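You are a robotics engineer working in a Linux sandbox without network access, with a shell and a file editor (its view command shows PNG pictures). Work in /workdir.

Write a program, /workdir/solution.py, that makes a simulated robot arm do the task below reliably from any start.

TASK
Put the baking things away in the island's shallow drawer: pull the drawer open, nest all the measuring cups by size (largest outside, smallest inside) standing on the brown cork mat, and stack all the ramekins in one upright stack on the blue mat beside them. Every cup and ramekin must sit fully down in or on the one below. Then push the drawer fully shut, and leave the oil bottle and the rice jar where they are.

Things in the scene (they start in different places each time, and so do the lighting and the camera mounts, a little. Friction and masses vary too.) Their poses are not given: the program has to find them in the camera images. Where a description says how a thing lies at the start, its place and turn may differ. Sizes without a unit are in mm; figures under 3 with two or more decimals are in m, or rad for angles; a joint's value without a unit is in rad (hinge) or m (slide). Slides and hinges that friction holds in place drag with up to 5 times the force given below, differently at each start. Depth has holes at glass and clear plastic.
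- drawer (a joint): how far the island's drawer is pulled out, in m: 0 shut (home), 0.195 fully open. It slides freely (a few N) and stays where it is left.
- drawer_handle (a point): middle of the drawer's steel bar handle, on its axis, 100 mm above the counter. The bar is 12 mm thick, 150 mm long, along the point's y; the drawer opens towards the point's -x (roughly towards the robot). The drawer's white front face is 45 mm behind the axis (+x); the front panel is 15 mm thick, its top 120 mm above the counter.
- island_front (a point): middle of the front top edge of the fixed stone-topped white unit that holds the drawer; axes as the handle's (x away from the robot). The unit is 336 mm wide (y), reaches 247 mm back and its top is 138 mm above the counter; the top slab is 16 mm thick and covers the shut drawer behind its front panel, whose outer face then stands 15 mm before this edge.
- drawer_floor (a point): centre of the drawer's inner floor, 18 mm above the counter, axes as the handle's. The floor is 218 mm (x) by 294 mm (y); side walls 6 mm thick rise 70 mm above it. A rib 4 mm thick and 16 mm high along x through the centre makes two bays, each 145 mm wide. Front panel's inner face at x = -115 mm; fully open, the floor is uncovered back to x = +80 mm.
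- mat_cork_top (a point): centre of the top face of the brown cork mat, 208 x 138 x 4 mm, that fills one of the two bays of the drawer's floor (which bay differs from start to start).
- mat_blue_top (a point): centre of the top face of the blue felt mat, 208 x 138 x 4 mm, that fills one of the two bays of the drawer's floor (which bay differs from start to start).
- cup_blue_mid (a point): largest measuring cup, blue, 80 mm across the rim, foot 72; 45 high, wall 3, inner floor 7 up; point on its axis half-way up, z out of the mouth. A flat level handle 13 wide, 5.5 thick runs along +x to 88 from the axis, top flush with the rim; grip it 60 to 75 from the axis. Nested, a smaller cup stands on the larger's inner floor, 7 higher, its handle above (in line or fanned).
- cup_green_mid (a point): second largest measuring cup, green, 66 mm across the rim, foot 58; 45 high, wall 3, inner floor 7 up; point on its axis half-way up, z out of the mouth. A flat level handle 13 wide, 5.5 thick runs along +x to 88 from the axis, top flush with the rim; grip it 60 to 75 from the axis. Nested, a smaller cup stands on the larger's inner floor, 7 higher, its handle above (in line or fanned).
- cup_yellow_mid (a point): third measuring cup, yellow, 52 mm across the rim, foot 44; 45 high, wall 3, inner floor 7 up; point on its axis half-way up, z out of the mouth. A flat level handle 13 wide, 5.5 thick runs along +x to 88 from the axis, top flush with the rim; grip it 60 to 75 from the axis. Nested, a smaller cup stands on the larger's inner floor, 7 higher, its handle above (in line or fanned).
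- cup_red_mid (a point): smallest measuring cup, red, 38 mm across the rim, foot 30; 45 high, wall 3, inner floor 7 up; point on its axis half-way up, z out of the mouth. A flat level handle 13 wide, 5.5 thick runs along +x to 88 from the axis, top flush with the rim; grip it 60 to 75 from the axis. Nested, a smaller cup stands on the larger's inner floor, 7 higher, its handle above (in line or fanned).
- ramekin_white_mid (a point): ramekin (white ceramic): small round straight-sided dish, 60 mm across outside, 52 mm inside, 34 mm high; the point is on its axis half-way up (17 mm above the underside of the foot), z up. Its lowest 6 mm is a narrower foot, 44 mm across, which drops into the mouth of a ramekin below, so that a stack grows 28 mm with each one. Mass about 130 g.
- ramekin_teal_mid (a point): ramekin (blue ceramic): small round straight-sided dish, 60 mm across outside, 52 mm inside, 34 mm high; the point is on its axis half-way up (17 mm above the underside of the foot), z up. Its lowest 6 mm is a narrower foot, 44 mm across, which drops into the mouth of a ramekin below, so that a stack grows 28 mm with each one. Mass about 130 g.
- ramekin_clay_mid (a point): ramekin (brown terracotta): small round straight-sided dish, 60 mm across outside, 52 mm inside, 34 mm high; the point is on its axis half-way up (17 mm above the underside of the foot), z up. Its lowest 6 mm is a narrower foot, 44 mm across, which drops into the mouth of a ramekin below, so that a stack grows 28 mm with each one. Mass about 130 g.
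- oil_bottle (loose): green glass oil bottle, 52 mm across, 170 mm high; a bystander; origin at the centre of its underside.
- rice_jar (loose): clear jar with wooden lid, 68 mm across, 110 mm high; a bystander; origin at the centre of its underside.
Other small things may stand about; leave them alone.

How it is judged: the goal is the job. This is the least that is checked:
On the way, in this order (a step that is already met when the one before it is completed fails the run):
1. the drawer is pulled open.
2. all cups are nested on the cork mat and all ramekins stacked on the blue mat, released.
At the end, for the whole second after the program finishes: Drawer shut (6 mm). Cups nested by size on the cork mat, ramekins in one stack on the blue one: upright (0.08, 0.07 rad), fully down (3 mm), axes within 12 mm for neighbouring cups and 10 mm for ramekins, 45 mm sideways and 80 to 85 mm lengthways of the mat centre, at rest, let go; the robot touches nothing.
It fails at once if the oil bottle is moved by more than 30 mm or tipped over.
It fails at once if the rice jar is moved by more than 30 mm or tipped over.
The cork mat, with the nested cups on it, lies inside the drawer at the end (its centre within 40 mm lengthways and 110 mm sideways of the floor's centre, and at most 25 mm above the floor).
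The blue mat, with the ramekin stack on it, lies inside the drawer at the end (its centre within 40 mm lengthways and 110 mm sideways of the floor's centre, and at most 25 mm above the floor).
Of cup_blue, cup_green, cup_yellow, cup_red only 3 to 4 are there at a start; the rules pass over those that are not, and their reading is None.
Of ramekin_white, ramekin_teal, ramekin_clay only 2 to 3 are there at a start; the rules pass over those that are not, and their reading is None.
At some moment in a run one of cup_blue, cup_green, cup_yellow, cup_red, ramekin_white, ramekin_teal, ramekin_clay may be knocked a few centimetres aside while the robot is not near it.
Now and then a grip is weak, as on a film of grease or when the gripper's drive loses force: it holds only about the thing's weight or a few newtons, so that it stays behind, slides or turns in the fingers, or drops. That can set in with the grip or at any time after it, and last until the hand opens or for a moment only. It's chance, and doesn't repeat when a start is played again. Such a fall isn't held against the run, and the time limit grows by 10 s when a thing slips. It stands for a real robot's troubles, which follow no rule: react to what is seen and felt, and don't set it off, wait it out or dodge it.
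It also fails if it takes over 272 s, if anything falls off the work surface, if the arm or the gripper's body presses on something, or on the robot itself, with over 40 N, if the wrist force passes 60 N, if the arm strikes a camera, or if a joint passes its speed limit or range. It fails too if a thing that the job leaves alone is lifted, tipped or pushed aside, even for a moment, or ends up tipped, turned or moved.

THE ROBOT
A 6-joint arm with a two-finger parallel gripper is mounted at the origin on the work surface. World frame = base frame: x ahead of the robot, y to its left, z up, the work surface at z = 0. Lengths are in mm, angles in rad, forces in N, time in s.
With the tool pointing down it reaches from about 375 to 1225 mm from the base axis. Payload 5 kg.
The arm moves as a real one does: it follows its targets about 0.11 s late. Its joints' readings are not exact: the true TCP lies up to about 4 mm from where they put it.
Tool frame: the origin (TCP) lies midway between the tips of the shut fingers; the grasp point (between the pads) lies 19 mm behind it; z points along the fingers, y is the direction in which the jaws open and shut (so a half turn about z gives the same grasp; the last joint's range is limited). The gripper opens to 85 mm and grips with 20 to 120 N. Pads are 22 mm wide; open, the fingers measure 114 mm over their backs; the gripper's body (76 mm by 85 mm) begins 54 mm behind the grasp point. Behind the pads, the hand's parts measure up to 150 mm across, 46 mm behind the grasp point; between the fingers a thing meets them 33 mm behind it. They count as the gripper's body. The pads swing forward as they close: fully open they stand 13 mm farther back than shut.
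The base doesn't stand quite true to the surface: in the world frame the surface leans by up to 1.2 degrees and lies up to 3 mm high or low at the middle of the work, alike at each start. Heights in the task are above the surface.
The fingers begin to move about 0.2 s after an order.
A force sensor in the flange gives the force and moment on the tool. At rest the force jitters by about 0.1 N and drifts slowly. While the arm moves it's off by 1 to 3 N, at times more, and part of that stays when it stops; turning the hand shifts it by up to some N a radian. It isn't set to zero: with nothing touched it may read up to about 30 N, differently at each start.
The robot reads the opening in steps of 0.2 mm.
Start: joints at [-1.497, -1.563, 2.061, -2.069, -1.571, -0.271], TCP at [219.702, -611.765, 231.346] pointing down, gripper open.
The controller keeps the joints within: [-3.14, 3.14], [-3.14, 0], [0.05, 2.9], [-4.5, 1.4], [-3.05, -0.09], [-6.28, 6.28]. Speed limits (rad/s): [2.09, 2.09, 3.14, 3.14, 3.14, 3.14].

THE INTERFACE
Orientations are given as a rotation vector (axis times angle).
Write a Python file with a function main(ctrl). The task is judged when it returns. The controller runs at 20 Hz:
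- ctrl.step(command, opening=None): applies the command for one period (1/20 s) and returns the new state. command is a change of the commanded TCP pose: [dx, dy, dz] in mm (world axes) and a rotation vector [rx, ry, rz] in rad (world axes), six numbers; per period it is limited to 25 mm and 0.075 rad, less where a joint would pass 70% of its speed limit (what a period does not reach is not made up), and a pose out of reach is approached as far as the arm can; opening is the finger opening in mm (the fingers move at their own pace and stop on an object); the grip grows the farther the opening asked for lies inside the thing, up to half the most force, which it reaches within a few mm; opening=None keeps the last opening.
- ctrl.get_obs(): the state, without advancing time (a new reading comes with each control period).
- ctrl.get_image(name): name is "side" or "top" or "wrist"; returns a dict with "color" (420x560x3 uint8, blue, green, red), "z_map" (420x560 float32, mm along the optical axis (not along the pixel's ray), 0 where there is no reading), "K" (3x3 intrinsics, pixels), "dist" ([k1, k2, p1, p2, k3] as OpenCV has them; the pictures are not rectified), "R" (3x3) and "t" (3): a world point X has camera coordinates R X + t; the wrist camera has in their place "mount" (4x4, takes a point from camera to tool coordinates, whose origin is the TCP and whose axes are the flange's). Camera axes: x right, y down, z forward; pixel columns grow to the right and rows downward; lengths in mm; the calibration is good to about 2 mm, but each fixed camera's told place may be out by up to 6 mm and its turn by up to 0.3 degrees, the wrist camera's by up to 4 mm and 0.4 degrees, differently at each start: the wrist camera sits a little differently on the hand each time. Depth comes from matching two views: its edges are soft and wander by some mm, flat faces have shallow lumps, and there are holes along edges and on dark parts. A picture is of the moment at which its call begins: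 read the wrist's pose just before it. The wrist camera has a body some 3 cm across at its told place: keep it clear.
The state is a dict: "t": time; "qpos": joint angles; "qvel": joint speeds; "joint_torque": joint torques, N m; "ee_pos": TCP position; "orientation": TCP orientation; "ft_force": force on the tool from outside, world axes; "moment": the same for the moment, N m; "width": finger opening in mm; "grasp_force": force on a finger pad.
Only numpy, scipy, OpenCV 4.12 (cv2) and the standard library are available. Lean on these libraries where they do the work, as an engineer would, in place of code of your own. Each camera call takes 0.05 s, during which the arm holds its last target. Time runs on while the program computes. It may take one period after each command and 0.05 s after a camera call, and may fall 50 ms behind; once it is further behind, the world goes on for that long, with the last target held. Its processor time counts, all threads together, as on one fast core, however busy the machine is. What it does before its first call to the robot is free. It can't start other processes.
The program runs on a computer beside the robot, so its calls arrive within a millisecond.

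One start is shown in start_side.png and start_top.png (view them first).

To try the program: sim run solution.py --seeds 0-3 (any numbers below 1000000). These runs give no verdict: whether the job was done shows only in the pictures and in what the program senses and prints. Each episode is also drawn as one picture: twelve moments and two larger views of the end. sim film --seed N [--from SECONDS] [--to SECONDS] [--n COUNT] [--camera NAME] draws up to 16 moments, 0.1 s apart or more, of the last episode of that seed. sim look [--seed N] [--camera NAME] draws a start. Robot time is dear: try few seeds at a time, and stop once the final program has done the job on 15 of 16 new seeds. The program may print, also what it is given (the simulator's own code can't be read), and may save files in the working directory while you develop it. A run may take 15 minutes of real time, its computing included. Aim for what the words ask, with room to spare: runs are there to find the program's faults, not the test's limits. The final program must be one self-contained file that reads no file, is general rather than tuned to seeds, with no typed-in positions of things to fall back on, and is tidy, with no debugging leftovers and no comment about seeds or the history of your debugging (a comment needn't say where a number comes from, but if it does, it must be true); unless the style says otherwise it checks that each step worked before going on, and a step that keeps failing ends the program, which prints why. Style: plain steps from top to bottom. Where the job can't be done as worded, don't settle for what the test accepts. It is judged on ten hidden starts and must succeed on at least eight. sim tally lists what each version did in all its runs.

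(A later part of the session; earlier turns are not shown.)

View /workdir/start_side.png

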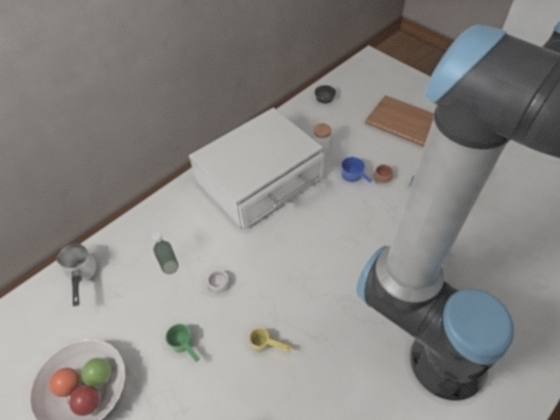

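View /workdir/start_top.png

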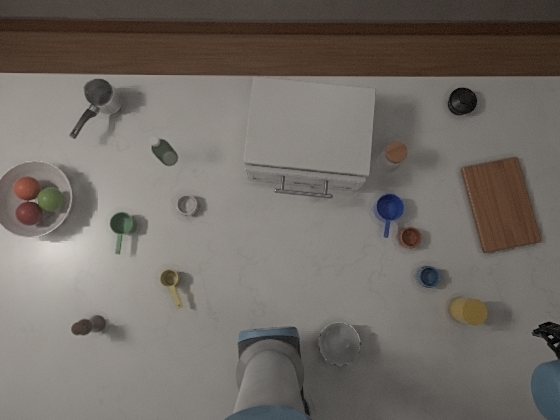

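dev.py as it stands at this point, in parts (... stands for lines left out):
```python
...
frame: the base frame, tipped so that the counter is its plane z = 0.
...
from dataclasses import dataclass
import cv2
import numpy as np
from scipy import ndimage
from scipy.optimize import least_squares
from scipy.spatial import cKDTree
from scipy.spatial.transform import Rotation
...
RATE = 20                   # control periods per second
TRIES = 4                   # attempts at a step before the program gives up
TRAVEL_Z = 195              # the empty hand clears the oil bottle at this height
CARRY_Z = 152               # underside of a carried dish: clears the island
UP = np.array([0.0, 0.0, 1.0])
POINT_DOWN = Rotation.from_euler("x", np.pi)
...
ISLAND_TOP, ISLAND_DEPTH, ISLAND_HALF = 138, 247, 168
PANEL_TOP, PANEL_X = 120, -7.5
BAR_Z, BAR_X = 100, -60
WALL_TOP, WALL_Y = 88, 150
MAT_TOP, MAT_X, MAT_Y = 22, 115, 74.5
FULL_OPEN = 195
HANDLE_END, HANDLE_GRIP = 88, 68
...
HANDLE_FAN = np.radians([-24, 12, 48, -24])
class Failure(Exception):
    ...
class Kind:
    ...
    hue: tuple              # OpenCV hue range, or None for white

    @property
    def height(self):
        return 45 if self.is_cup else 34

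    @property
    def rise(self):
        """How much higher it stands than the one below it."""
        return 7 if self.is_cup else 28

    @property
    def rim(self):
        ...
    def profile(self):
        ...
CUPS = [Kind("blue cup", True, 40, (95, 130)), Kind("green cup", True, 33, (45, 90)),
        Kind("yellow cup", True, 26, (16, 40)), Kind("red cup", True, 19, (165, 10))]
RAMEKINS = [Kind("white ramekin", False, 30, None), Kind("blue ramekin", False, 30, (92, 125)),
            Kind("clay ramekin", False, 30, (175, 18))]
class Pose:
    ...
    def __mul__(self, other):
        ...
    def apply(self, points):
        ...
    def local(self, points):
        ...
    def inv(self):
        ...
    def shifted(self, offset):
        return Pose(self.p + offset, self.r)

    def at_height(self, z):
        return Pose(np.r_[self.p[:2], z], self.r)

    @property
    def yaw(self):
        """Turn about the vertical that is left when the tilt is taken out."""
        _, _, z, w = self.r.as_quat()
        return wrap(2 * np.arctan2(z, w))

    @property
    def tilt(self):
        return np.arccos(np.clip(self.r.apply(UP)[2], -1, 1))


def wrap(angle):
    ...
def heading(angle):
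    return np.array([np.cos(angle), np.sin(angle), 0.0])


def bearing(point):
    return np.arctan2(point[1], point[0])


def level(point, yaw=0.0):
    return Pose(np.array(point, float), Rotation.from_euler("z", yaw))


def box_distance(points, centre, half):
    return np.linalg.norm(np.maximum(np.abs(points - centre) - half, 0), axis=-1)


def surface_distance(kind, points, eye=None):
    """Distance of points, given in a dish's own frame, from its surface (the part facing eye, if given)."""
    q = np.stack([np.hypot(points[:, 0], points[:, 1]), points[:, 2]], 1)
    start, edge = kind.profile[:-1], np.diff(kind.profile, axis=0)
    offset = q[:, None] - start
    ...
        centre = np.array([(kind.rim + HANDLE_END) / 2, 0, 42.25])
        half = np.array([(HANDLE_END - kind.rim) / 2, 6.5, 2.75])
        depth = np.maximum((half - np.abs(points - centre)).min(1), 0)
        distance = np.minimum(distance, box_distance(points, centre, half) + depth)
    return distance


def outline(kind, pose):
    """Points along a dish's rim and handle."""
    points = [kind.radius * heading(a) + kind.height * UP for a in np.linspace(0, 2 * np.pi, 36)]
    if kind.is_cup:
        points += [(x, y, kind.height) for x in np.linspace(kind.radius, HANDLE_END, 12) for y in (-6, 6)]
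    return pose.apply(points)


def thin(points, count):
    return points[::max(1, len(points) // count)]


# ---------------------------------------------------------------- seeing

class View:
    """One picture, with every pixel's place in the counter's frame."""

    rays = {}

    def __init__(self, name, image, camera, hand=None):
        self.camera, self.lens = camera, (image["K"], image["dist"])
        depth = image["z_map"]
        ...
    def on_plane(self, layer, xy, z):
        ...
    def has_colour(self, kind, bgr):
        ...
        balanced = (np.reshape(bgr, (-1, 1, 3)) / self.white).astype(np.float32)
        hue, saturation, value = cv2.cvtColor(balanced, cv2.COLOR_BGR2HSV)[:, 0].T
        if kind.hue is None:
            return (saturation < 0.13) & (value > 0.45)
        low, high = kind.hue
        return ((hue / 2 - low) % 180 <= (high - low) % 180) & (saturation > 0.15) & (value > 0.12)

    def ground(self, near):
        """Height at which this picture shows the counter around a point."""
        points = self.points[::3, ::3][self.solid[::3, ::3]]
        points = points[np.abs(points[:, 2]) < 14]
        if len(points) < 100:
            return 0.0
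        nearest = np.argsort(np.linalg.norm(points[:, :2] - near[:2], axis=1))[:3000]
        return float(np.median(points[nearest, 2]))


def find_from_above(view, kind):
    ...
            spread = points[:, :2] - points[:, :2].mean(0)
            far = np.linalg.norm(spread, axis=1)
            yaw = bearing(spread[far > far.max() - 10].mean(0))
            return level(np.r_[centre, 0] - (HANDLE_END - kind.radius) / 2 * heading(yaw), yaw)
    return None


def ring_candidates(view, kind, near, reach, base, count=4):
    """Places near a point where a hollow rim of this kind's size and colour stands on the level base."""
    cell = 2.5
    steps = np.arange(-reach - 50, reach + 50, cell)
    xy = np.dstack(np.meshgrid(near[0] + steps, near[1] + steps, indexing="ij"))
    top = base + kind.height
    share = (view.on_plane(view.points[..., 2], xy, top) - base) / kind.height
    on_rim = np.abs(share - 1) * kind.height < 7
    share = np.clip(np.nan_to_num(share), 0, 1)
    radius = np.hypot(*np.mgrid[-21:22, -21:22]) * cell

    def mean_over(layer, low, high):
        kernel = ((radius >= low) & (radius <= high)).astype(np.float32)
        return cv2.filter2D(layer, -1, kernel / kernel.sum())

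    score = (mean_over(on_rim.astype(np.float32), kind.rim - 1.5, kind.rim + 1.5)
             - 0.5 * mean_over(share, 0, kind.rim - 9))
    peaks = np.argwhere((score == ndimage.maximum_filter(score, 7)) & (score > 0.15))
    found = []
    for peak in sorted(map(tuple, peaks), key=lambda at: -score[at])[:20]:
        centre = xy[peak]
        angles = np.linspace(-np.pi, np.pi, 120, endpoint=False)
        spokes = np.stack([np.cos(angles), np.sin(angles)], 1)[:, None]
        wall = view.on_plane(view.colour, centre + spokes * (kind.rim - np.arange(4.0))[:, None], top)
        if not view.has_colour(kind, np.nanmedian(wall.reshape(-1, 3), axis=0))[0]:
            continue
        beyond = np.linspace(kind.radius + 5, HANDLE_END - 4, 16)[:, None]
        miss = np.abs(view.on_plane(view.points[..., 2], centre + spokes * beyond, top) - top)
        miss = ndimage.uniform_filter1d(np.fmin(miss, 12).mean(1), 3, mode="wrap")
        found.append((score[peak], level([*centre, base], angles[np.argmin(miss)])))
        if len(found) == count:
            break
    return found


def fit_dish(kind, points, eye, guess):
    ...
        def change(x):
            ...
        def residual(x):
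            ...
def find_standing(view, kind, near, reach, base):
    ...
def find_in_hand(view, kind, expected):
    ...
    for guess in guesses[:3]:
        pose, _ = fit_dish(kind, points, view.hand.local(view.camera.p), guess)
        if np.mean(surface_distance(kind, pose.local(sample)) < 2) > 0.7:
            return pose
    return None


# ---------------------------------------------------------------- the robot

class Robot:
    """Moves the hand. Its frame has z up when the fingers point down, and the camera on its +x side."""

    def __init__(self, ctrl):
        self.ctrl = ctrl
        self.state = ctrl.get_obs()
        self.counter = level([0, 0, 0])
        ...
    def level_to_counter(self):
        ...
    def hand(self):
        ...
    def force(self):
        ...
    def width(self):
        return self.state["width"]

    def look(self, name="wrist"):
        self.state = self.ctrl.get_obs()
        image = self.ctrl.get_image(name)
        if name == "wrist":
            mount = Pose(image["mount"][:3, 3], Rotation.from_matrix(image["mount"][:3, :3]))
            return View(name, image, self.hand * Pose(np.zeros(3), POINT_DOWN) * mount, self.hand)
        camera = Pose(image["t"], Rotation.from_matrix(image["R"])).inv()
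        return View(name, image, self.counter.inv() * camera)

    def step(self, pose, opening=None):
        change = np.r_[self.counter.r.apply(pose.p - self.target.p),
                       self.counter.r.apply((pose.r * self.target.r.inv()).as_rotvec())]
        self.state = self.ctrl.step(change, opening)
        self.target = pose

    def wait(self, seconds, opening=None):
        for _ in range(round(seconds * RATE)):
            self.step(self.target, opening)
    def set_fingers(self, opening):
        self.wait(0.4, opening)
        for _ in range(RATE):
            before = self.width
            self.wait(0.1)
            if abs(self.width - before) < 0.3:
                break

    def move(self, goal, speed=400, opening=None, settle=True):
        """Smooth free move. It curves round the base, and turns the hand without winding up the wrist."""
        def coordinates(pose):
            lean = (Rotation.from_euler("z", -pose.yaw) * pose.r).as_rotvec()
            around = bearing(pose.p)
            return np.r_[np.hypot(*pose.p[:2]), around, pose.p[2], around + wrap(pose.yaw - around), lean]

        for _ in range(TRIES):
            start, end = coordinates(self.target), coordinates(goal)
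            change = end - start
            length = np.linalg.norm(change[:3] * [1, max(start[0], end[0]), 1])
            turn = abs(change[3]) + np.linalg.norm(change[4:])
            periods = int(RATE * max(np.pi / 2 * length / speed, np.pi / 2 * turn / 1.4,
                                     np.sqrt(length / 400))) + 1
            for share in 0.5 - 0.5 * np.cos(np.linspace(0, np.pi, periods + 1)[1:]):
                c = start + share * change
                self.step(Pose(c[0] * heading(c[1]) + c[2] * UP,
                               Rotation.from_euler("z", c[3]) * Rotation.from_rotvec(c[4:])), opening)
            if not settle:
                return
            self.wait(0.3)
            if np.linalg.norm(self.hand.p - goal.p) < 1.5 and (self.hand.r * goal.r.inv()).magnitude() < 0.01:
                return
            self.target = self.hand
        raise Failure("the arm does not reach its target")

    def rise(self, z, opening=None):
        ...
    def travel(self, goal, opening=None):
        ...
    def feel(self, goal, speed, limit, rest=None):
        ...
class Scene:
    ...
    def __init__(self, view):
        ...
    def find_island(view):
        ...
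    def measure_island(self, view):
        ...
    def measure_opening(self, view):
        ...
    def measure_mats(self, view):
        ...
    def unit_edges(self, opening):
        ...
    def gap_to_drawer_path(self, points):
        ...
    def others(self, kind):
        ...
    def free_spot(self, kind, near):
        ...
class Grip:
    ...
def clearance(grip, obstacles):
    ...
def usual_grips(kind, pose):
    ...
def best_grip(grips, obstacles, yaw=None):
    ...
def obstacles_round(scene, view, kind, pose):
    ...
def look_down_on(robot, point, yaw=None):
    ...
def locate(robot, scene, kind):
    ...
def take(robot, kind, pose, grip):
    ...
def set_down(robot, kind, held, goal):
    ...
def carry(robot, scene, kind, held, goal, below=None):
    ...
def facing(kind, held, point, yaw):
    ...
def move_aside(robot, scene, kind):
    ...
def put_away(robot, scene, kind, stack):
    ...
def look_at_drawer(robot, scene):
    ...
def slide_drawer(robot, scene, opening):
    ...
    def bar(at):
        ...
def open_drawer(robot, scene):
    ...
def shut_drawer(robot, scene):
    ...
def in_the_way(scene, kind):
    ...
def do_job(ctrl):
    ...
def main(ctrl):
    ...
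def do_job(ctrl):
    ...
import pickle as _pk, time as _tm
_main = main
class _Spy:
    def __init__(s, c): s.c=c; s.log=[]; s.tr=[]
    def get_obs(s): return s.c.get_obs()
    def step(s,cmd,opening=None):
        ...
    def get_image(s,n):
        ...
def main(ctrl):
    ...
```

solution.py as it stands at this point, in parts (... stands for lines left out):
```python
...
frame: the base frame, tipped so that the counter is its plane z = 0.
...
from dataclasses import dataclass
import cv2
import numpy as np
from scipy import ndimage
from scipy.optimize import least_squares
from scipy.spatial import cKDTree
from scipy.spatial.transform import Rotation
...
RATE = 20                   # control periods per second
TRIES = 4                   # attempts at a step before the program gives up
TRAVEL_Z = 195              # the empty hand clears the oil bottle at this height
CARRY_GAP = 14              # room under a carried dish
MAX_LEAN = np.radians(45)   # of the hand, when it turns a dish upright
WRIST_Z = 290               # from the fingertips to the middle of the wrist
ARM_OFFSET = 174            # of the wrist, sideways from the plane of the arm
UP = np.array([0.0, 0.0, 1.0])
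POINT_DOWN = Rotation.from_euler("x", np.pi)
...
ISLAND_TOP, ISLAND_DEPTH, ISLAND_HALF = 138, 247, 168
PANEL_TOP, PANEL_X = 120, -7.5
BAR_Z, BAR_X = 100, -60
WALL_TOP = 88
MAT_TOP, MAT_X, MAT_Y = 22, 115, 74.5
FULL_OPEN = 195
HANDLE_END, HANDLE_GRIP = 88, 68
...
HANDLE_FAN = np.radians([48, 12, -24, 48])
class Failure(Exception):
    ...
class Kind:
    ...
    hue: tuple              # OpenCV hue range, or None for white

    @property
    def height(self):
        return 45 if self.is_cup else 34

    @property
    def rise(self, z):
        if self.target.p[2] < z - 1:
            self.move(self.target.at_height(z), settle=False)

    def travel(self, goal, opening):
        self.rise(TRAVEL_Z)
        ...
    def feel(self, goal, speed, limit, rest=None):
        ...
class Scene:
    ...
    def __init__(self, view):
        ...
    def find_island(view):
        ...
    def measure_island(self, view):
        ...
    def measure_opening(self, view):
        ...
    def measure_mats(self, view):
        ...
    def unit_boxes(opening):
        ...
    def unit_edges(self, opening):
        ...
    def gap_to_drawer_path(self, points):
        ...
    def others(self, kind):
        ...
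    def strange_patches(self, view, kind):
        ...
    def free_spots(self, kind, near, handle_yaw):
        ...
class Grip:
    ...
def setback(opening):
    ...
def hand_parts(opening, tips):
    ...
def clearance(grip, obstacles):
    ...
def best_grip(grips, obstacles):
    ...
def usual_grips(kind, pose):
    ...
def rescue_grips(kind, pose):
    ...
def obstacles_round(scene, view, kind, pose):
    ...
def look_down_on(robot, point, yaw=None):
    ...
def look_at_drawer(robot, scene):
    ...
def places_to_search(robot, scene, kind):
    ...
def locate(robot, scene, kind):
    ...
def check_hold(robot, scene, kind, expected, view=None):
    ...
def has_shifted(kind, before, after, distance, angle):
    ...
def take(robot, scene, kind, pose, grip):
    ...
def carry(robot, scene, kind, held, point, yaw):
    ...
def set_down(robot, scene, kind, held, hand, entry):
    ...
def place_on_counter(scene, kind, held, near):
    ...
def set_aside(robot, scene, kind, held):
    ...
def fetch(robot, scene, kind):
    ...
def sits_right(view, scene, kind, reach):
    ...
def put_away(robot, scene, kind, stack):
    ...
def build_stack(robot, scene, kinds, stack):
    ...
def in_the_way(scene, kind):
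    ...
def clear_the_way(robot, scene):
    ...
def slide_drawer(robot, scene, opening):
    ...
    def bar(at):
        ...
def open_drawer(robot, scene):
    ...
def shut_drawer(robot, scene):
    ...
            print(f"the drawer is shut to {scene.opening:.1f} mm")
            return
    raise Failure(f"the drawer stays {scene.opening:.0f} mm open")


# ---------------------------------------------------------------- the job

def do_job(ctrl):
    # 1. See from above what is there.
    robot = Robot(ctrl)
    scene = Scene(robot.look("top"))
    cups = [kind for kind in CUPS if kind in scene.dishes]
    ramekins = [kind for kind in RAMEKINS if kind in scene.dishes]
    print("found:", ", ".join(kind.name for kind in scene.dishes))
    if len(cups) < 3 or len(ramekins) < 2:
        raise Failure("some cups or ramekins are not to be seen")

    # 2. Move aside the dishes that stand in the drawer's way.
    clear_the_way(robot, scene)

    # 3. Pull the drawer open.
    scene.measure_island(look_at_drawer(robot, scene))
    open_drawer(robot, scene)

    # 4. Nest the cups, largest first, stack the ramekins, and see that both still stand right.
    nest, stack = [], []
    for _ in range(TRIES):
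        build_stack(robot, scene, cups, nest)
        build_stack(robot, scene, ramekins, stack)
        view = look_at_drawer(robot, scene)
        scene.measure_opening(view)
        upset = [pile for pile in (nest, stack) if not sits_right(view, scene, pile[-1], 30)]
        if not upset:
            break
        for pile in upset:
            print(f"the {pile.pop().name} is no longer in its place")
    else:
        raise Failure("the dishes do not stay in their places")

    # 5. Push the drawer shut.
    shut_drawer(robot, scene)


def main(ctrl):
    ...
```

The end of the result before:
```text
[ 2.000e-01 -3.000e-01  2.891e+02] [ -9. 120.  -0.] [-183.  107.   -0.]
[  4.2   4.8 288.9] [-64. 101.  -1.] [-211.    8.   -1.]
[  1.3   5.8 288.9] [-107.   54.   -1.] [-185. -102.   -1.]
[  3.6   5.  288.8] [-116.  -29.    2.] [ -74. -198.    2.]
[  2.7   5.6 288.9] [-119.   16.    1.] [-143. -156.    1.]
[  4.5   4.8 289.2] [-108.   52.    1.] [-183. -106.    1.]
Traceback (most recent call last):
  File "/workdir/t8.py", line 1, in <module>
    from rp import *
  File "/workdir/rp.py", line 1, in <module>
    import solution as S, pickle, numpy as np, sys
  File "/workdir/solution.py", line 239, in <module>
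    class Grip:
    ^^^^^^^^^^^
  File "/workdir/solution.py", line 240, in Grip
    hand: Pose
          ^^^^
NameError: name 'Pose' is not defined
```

```bash
cd /workdir; cp solution.py broken.py; python3 - <<'E'
old=open('dev.py').read(); old=old[:old.rindex('\n\ndef do_job')]
new=open('broken.py').read()
i=new.index('    def rise(self, z)')
head,tail=new[:i],new[i:]
s=old[old.index('    def rise(self):'):old.index('    def rise(self, z')]
def between(a,b,new):
    global s
    i=s.index(a); j=s.index(b,i); s=s[:i]+new+s[j:]
def rep(a,b):
    global s
    assert s.count(a)==1,a
    s=s.replace(a,b)
rep('''def level(point, yaw=0.0):
    return Pose(np.array(point, float), Rotation.from_euler("z", yaw))
''','''def level(point, yaw=0.0):
    return Pose(np.array(point, float), Rotation.from_euler("z", yaw))


def leaning(point, yaw, lean):
    """A frame whose z is tipped towards the heading yaw."""
    return Pose(np.array(point, float), Rotation.from_euler("ZY", [yaw, lean]))
''')
rep('''    def yaw(self):''','''    def axis(self):
        return self.r.apply(UP)

    @property
    def yaw(self):''')
rep("np.clip(self.r.apply(UP)[2], -1, 1)","np.clip(self.axis[2], -1, 1)")
between("def outline(","def thin(",'''def outline(kind, pose):
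    """Points along a dish's rim, foot and handle."""
    circle = np.array([heading(a) for a in np.linspace(0, 2 * np.pi, 36)])
    rings = [radius * circle + z * UP for radius, z in kind.profile[3:-1]]
    return np.vstack([pose.apply(np.vstack(rings)), handle_outline(kind, pose)])


def handle_outline(kind, pose):
    along = np.linspace(kind.radius + 6, HANDLE_END, 12 if kind.is_cup else 0)
    return pose.apply(np.reshape([(x, y, kind.height) for x in along for y in (-6, 6)], (-1, 3)))


def middle(kind, pose):
    return pose.apply(kind.height / 2 * UP)


''')
between("def ring_candidates","# ---------------------------------------------------------------- the robot",'''def ring_candidates(view, kind, near, reach, base):
    """Likeliest poses near a point for a hollow rim of this kind's size and colour on the level base."""
    cell = 2.5
    steps = np.arange(-reach - 50, reach + 50, cell)
    xy = np.dstack(np.meshgrid(near[0] + steps, near[1] + steps, indexing="ij"))
    top = base + kind.height
    height = view.on_plane(view.points[..., 2], xy, top)
    on_rim = (np.abs(height - top) < 7).astype(np.float32)
    filled = np.clip(np.nan_to_num(height - base) / kind.height, 0, 1)
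    radius = np.hypot(*np.mgrid[-17:18, -17:18]) * cell

    def mean_over(layer, low, high):
        kernel = ((radius >= low) & (radius <= high)).astype(np.float32)
        return cv2.filter2D(layer, -1, kernel / kernel.sum())

    score = mean_over(on_rim, kind.rim - 1.5, kind.rim + 1.5) - 0.5 * mean_over(filled, 0, kind.rim - 9)
    peaks = np.argwhere((score == ndimage.maximum_filter(score, 7)) & (score > 0.15))
    angles = np.linspace(-np.pi, np.pi, 120, endpoint=False)
    spokes = np.stack([np.cos(angles), np.sin(angles)], 1)[:, None]
    for peak in sorted(map(tuple, peaks), key=lambda at: -score[at])[:8]:
        wall = view.on_plane(view.colour, xy[peak] + spokes * (kind.rim - np.arange(4.0))[:, None], top)
        wall = wall[np.isfinite(wall[..., 0])]
        if len(wall) and view.has_colour(kind, np.median(wall, axis=0))[0]:
            beyond = np.linspace(kind.radius + 5, HANDLE_END - 4, 16)[:, None]
            miss = np.abs(view.on_plane(view.points[..., 2], xy[peak] + spokes * beyond, top) - top)
            miss = ndimage.uniform_filter1d(np.fmin(miss, 12).mean(1), 3, mode="wrap")
            yield level([*xy[peak], base], angles[np.argmin(miss)])


def fit_dish(kind, points, eye, pose, gates=(9, 4)):
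    """Refine a dish's pose on depth points seen from eye, heeding those within ever narrower gates."""
    centre = level(kind.height / 2 * UP)

    def change(x):
        return centre * Pose(x[:3], Rotation.from_rotvec(x[3:] / 40)) * centre.inv()

    def residual(x, local, local_eye):
        return np.r_[surface_distance(kind, change(x).local(local), local_eye), 0.05 * x]

    for gate in gates:
        local, local_eye = pose.local(points), pose.local(eye)
        local = thin(local[np.linalg.norm(local - centre.p, axis=1) < (100 if kind.is_cup else 40) + gate], 5000)
        local = thin(local[surface_distance(kind, local, local_eye) < gate], 500)
        if len(local) < 60:
            break
        pose = pose * change(least_squares(residual, np.zeros(6), loss="cauchy", f_scale=gate / 5, xtol=1e-2,
                                           ftol=1e-3, max_nfev=20, args=(local, local_eye)).x)
    return pose


def agreement(kind, points, eye, pose):
    """Share of the points that lie on the dish."""
    return np.mean(surface_distance(kind, pose.local(thin(points, 800)), pose.local(eye)) < 1.8)


def find_standing(view, kind, near, reach, base):
    """Pose of an empty dish that stands about upright on the level base, or None."""
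    for guess in ring_candidates(view, kind, near, reach, base):
        close = np.linalg.norm(view.points[..., :2] - guess.p[:2], axis=2) < 100
        points = view.points[view.solid & close & (view.points[..., 2] > base + 4)]
        pose = fit_dish(kind, points, view.camera.p, guess)
        x, y, z = pose.local(points).T
        on_rim = np.hypot(np.hypot(x, y) - kind.rim, z - kind.height) < 2.5
        rim_seen = np.mean(np.histogram(np.arctan2(y, x)[on_rim], 24, (-np.pi, np.pi))[0] > 0)
        inside = (np.hypot(x, y) < kind.rim - 6) & (z < kind.height + 25)
        if rim_seen > 0.65 and np.sum(z[inside] > 22) <= 0.2 * inside.sum() and pose.tilt < 0.3:
            return pose
    return None


def find_lying(view, kind, patch):
    """Pose of a dish that lies anyhow and covers a patch of the picture, or None."""
    points = thin(view.points[patch & view.solid], 1500)
    body = cv2.morphologyEx(ndimage.binary_fill_holes(patch).astype(np.uint8), cv2.MORPH_OPEN, np.ones((19, 19)))
    body = view.points[(body > 0) & patch & view.solid]
    if len(body) < 150:
        return None
    centre, top = body.mean(0), np.percentile(body[:, 2], 98)
    tip = points[np.argsort(np.linalg.norm(points - centre, axis=1))[-20:]].mean(0)
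    guesses = []
    for tilt in np.radians([0, 45, 90, 135, 180]):
        depth = kind.radius * np.sin(tilt) + kind.height / 2 * abs(np.cos(tilt))
        for yaw in np.arange(8 if np.sin(tilt) > 0.1 else 1) * np.pi / 4:
            frame = leaning([*centre[:2], top - depth], yaw, tilt)
            guesses.append(frame * level(-kind.height / 2 * UP, bearing(frame.local(tip))))
    sample = thin(points, 250)
    guesses = [fit_dish(kind, sample, view.camera.p, guess, gates=(20,)) for guess in guesses]
    guesses.sort(key=lambda pose: -agreement(kind, sample, view.camera.p, pose))
    poses = [fit_dish(kind, points, view.camera.p, guess) for guess in guesses[:4]]
    best = max(poses, key=lambda pose: agreement(kind, points, view.camera.p, pose))
    return best if agreement(kind, points, view.camera.p, best) > 0.75 else None


def find_in_hand(view, kind, expected):
    """Pose of the held dish in the hand's frame, or None. It may have swung or sagged between the pads."""
    solid = view.solid[::2, ::2]
    points = view.hand.local(view.points[::2, ::2][solid])
    centre, reach = (np.zeros(3), 115) if kind.is_cup else (middle(kind, expected), 41)
    close = np.linalg.norm(points - centre, axis=1) < reach
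    if close.sum() < 150:
        return None
    points = points[close][view.has_colour(kind, view.colour[::2, ::2][solid][close])]
    if len(points) < 150:
        return None
    eye, pivot, sample = view.hand.local(view.camera.p), (8 if kind.is_cup else 20) * UP, thin(points, 300)
    guesses = [leaning(pivot - sag * UP, 0, swing) * level(-pivot) * expected
               for swing in np.radians(np.arange(-100, 101, 10)) for sag in (0, 8)]
    guesses.sort(key=lambda pose: np.minimum(surface_distance(kind, pose.local(sample)), 8).mean())
    for guess in guesses[:3]:
        pose = fit_dish(kind, points, eye, guess)
        if agreement(kind, points, eye, pose) > 0.55:
            return pose
    return None


''')
between("class Robot:","    @property\n    def hand",'''def path_between(start, goal):
    """Path of the hand, as a function of the share done, with its length and turn.

    It curves round the base, and turns the hand without winding up the wrist.
    """
    def coordinates(pose):
        lean = (Rotation.from_euler("z", -pose.yaw) * pose.r).as_rotvec()
        around = bearing(pose.p)
        return np.r_[np.hypot(*pose.p[:2]), around, pose.p[2], around + wrap(pose.yaw - around), lean]

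    first, last = coordinates(start), coordinates(goal)
    change = last - first

    def path(share):
        c = first + share * change
        return Pose(c[0] * heading(c[1]) + c[2] * UP, Rotation.from_euler("z", c[3]) * Rotation.from_rotvec(c[4:]))

    return (path, np.linalg.norm(change[:3] * [1, max(first[0], last[0]), 1]),
            abs(change[3]) + np.linalg.norm(change[4:]))


class Robot:
    """Moves the hand. Its frame has z up when the fingers point down, and the camera on its +x side."""

    def __init__(self, ctrl):
        self.ctrl = ctrl
        self.state = ctrl.get_obs()
        self.counter = level([0, 0, 0])
        self.top_camera_error = 0.0
        self.find_counter()
        self.home = self.target = self.last_held = self.hand

    def find_counter(self):
        """The top camera gives the counter's lean, the wrist camera its height."""
        points = self.look("top").points[::4, ::4].reshape(-1, 3)
        points = points[np.abs(points[:, 2]) < 30]
        design = np.c_[points[:, :2], np.ones(len(points))]
        a, b, c = least_squares(lambda x: design @ x - points[:, 2], np.zeros(3), lambda x: design,
                                loss="cauchy", f_scale=2.0, x_scale="jac").x
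        self.counter = Pose(c * UP, Rotation.align_vectors([[-a, -b, 1]], [UP])[0])
        self.top_camera_error = self.look().ground(self.hand.p, within=18)
        self.counter = self.counter * level(self.top_camera_error * UP)

''')
rep("def ground(self, near):","def ground(self, near, within=12):")
rep("points[np.abs(points[:, 2]) < 14]","points[np.abs(points[:, 2]) < within]")
rep('''        return self.state["width"]
''','''        return self.state["width"]

    @property
    def grip_force(self):
        return self.state["grasp_force"]
''')
rep("return View(name, image, self.counter.inv() * camera)","return View(name, image, (self.counter.inv() * camera).shifted(self.top_camera_error * UP))")
rep('''        self.target = pose

''','''        self.target = pose
        if self.grip_force > 1:
            self.last_held = pose

''')
between("    def move(self","            if not settle",'''    def move(self, goal, opening=None, settle=True):
        """Smooth move through free space."""
        for _ in range(TRIES):
            path, length, turn = path_between(self.target, goal)
            seconds = max(np.pi / 2 * length / 400, np.pi / 2 * turn / 1.4, np.sqrt(length / 400))
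            for share in 0.5 - 0.5 * np.cos(np.linspace(0, np.pi, int(RATE * seconds) + 2)[1:]):
                self.step(path(share), opening)
''')
open('solution.py','w').write(head+s+tail)
E
git init -q 2>/dev/null; cp solution.py v2.py; rm -rf .git broken.py; OMP_NUM_THREADS=1 python3 t8.py
```

```text
1.6685161789989422
6 yellow cup standing [ 261.4 -308.4   -0. ] [1741] 0.14
     (array([ 2.619e+02, -3.078e+02,  3.000e-01]), np.float64(0.02), np.float64(0.92)) 1.68
      grip (array([ 261., -308.,   22.]), np.float64(-0.52), np.float64(0.0), 71, 15) 0.22
      place [ 245. -370.   22.] -2.92 0.02 0.01 0.04
13 clay ramekin standing None [3318] 0.08
     (array([ 567.9, -317.2,   34. ]), np.float64(3.14), np.float64(0.96)) 1.45
      grip (array([ 568., -312.,    8.]), np.float64(-1.57), np.float64(0.72), 82, 7) 0.86
Traceback (most recent call last):
  File "/workdir/t8.py", line 22, in <module>
    if g: t=time.process_time(); h=place_on_counter(sc,k,g.hand.inv()*q,q.p); print('      place',h.p.round(),round(h.yaw,2),round(h.tilt,2),round((h*g.hand.inv()*q).tilt,2),round(time.process_time()-t,2))
                                   ~~~~~~~~~~~~~~~~^^^^^^^^^^^^^^^^^^^^^^^^^
  File "/workdir/solution.py", line 949, in place_on_counter
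    raise Failure(f"there is no free place for the {kind.name}")
solution.Failure: there is no free place for the clay ramekin
```

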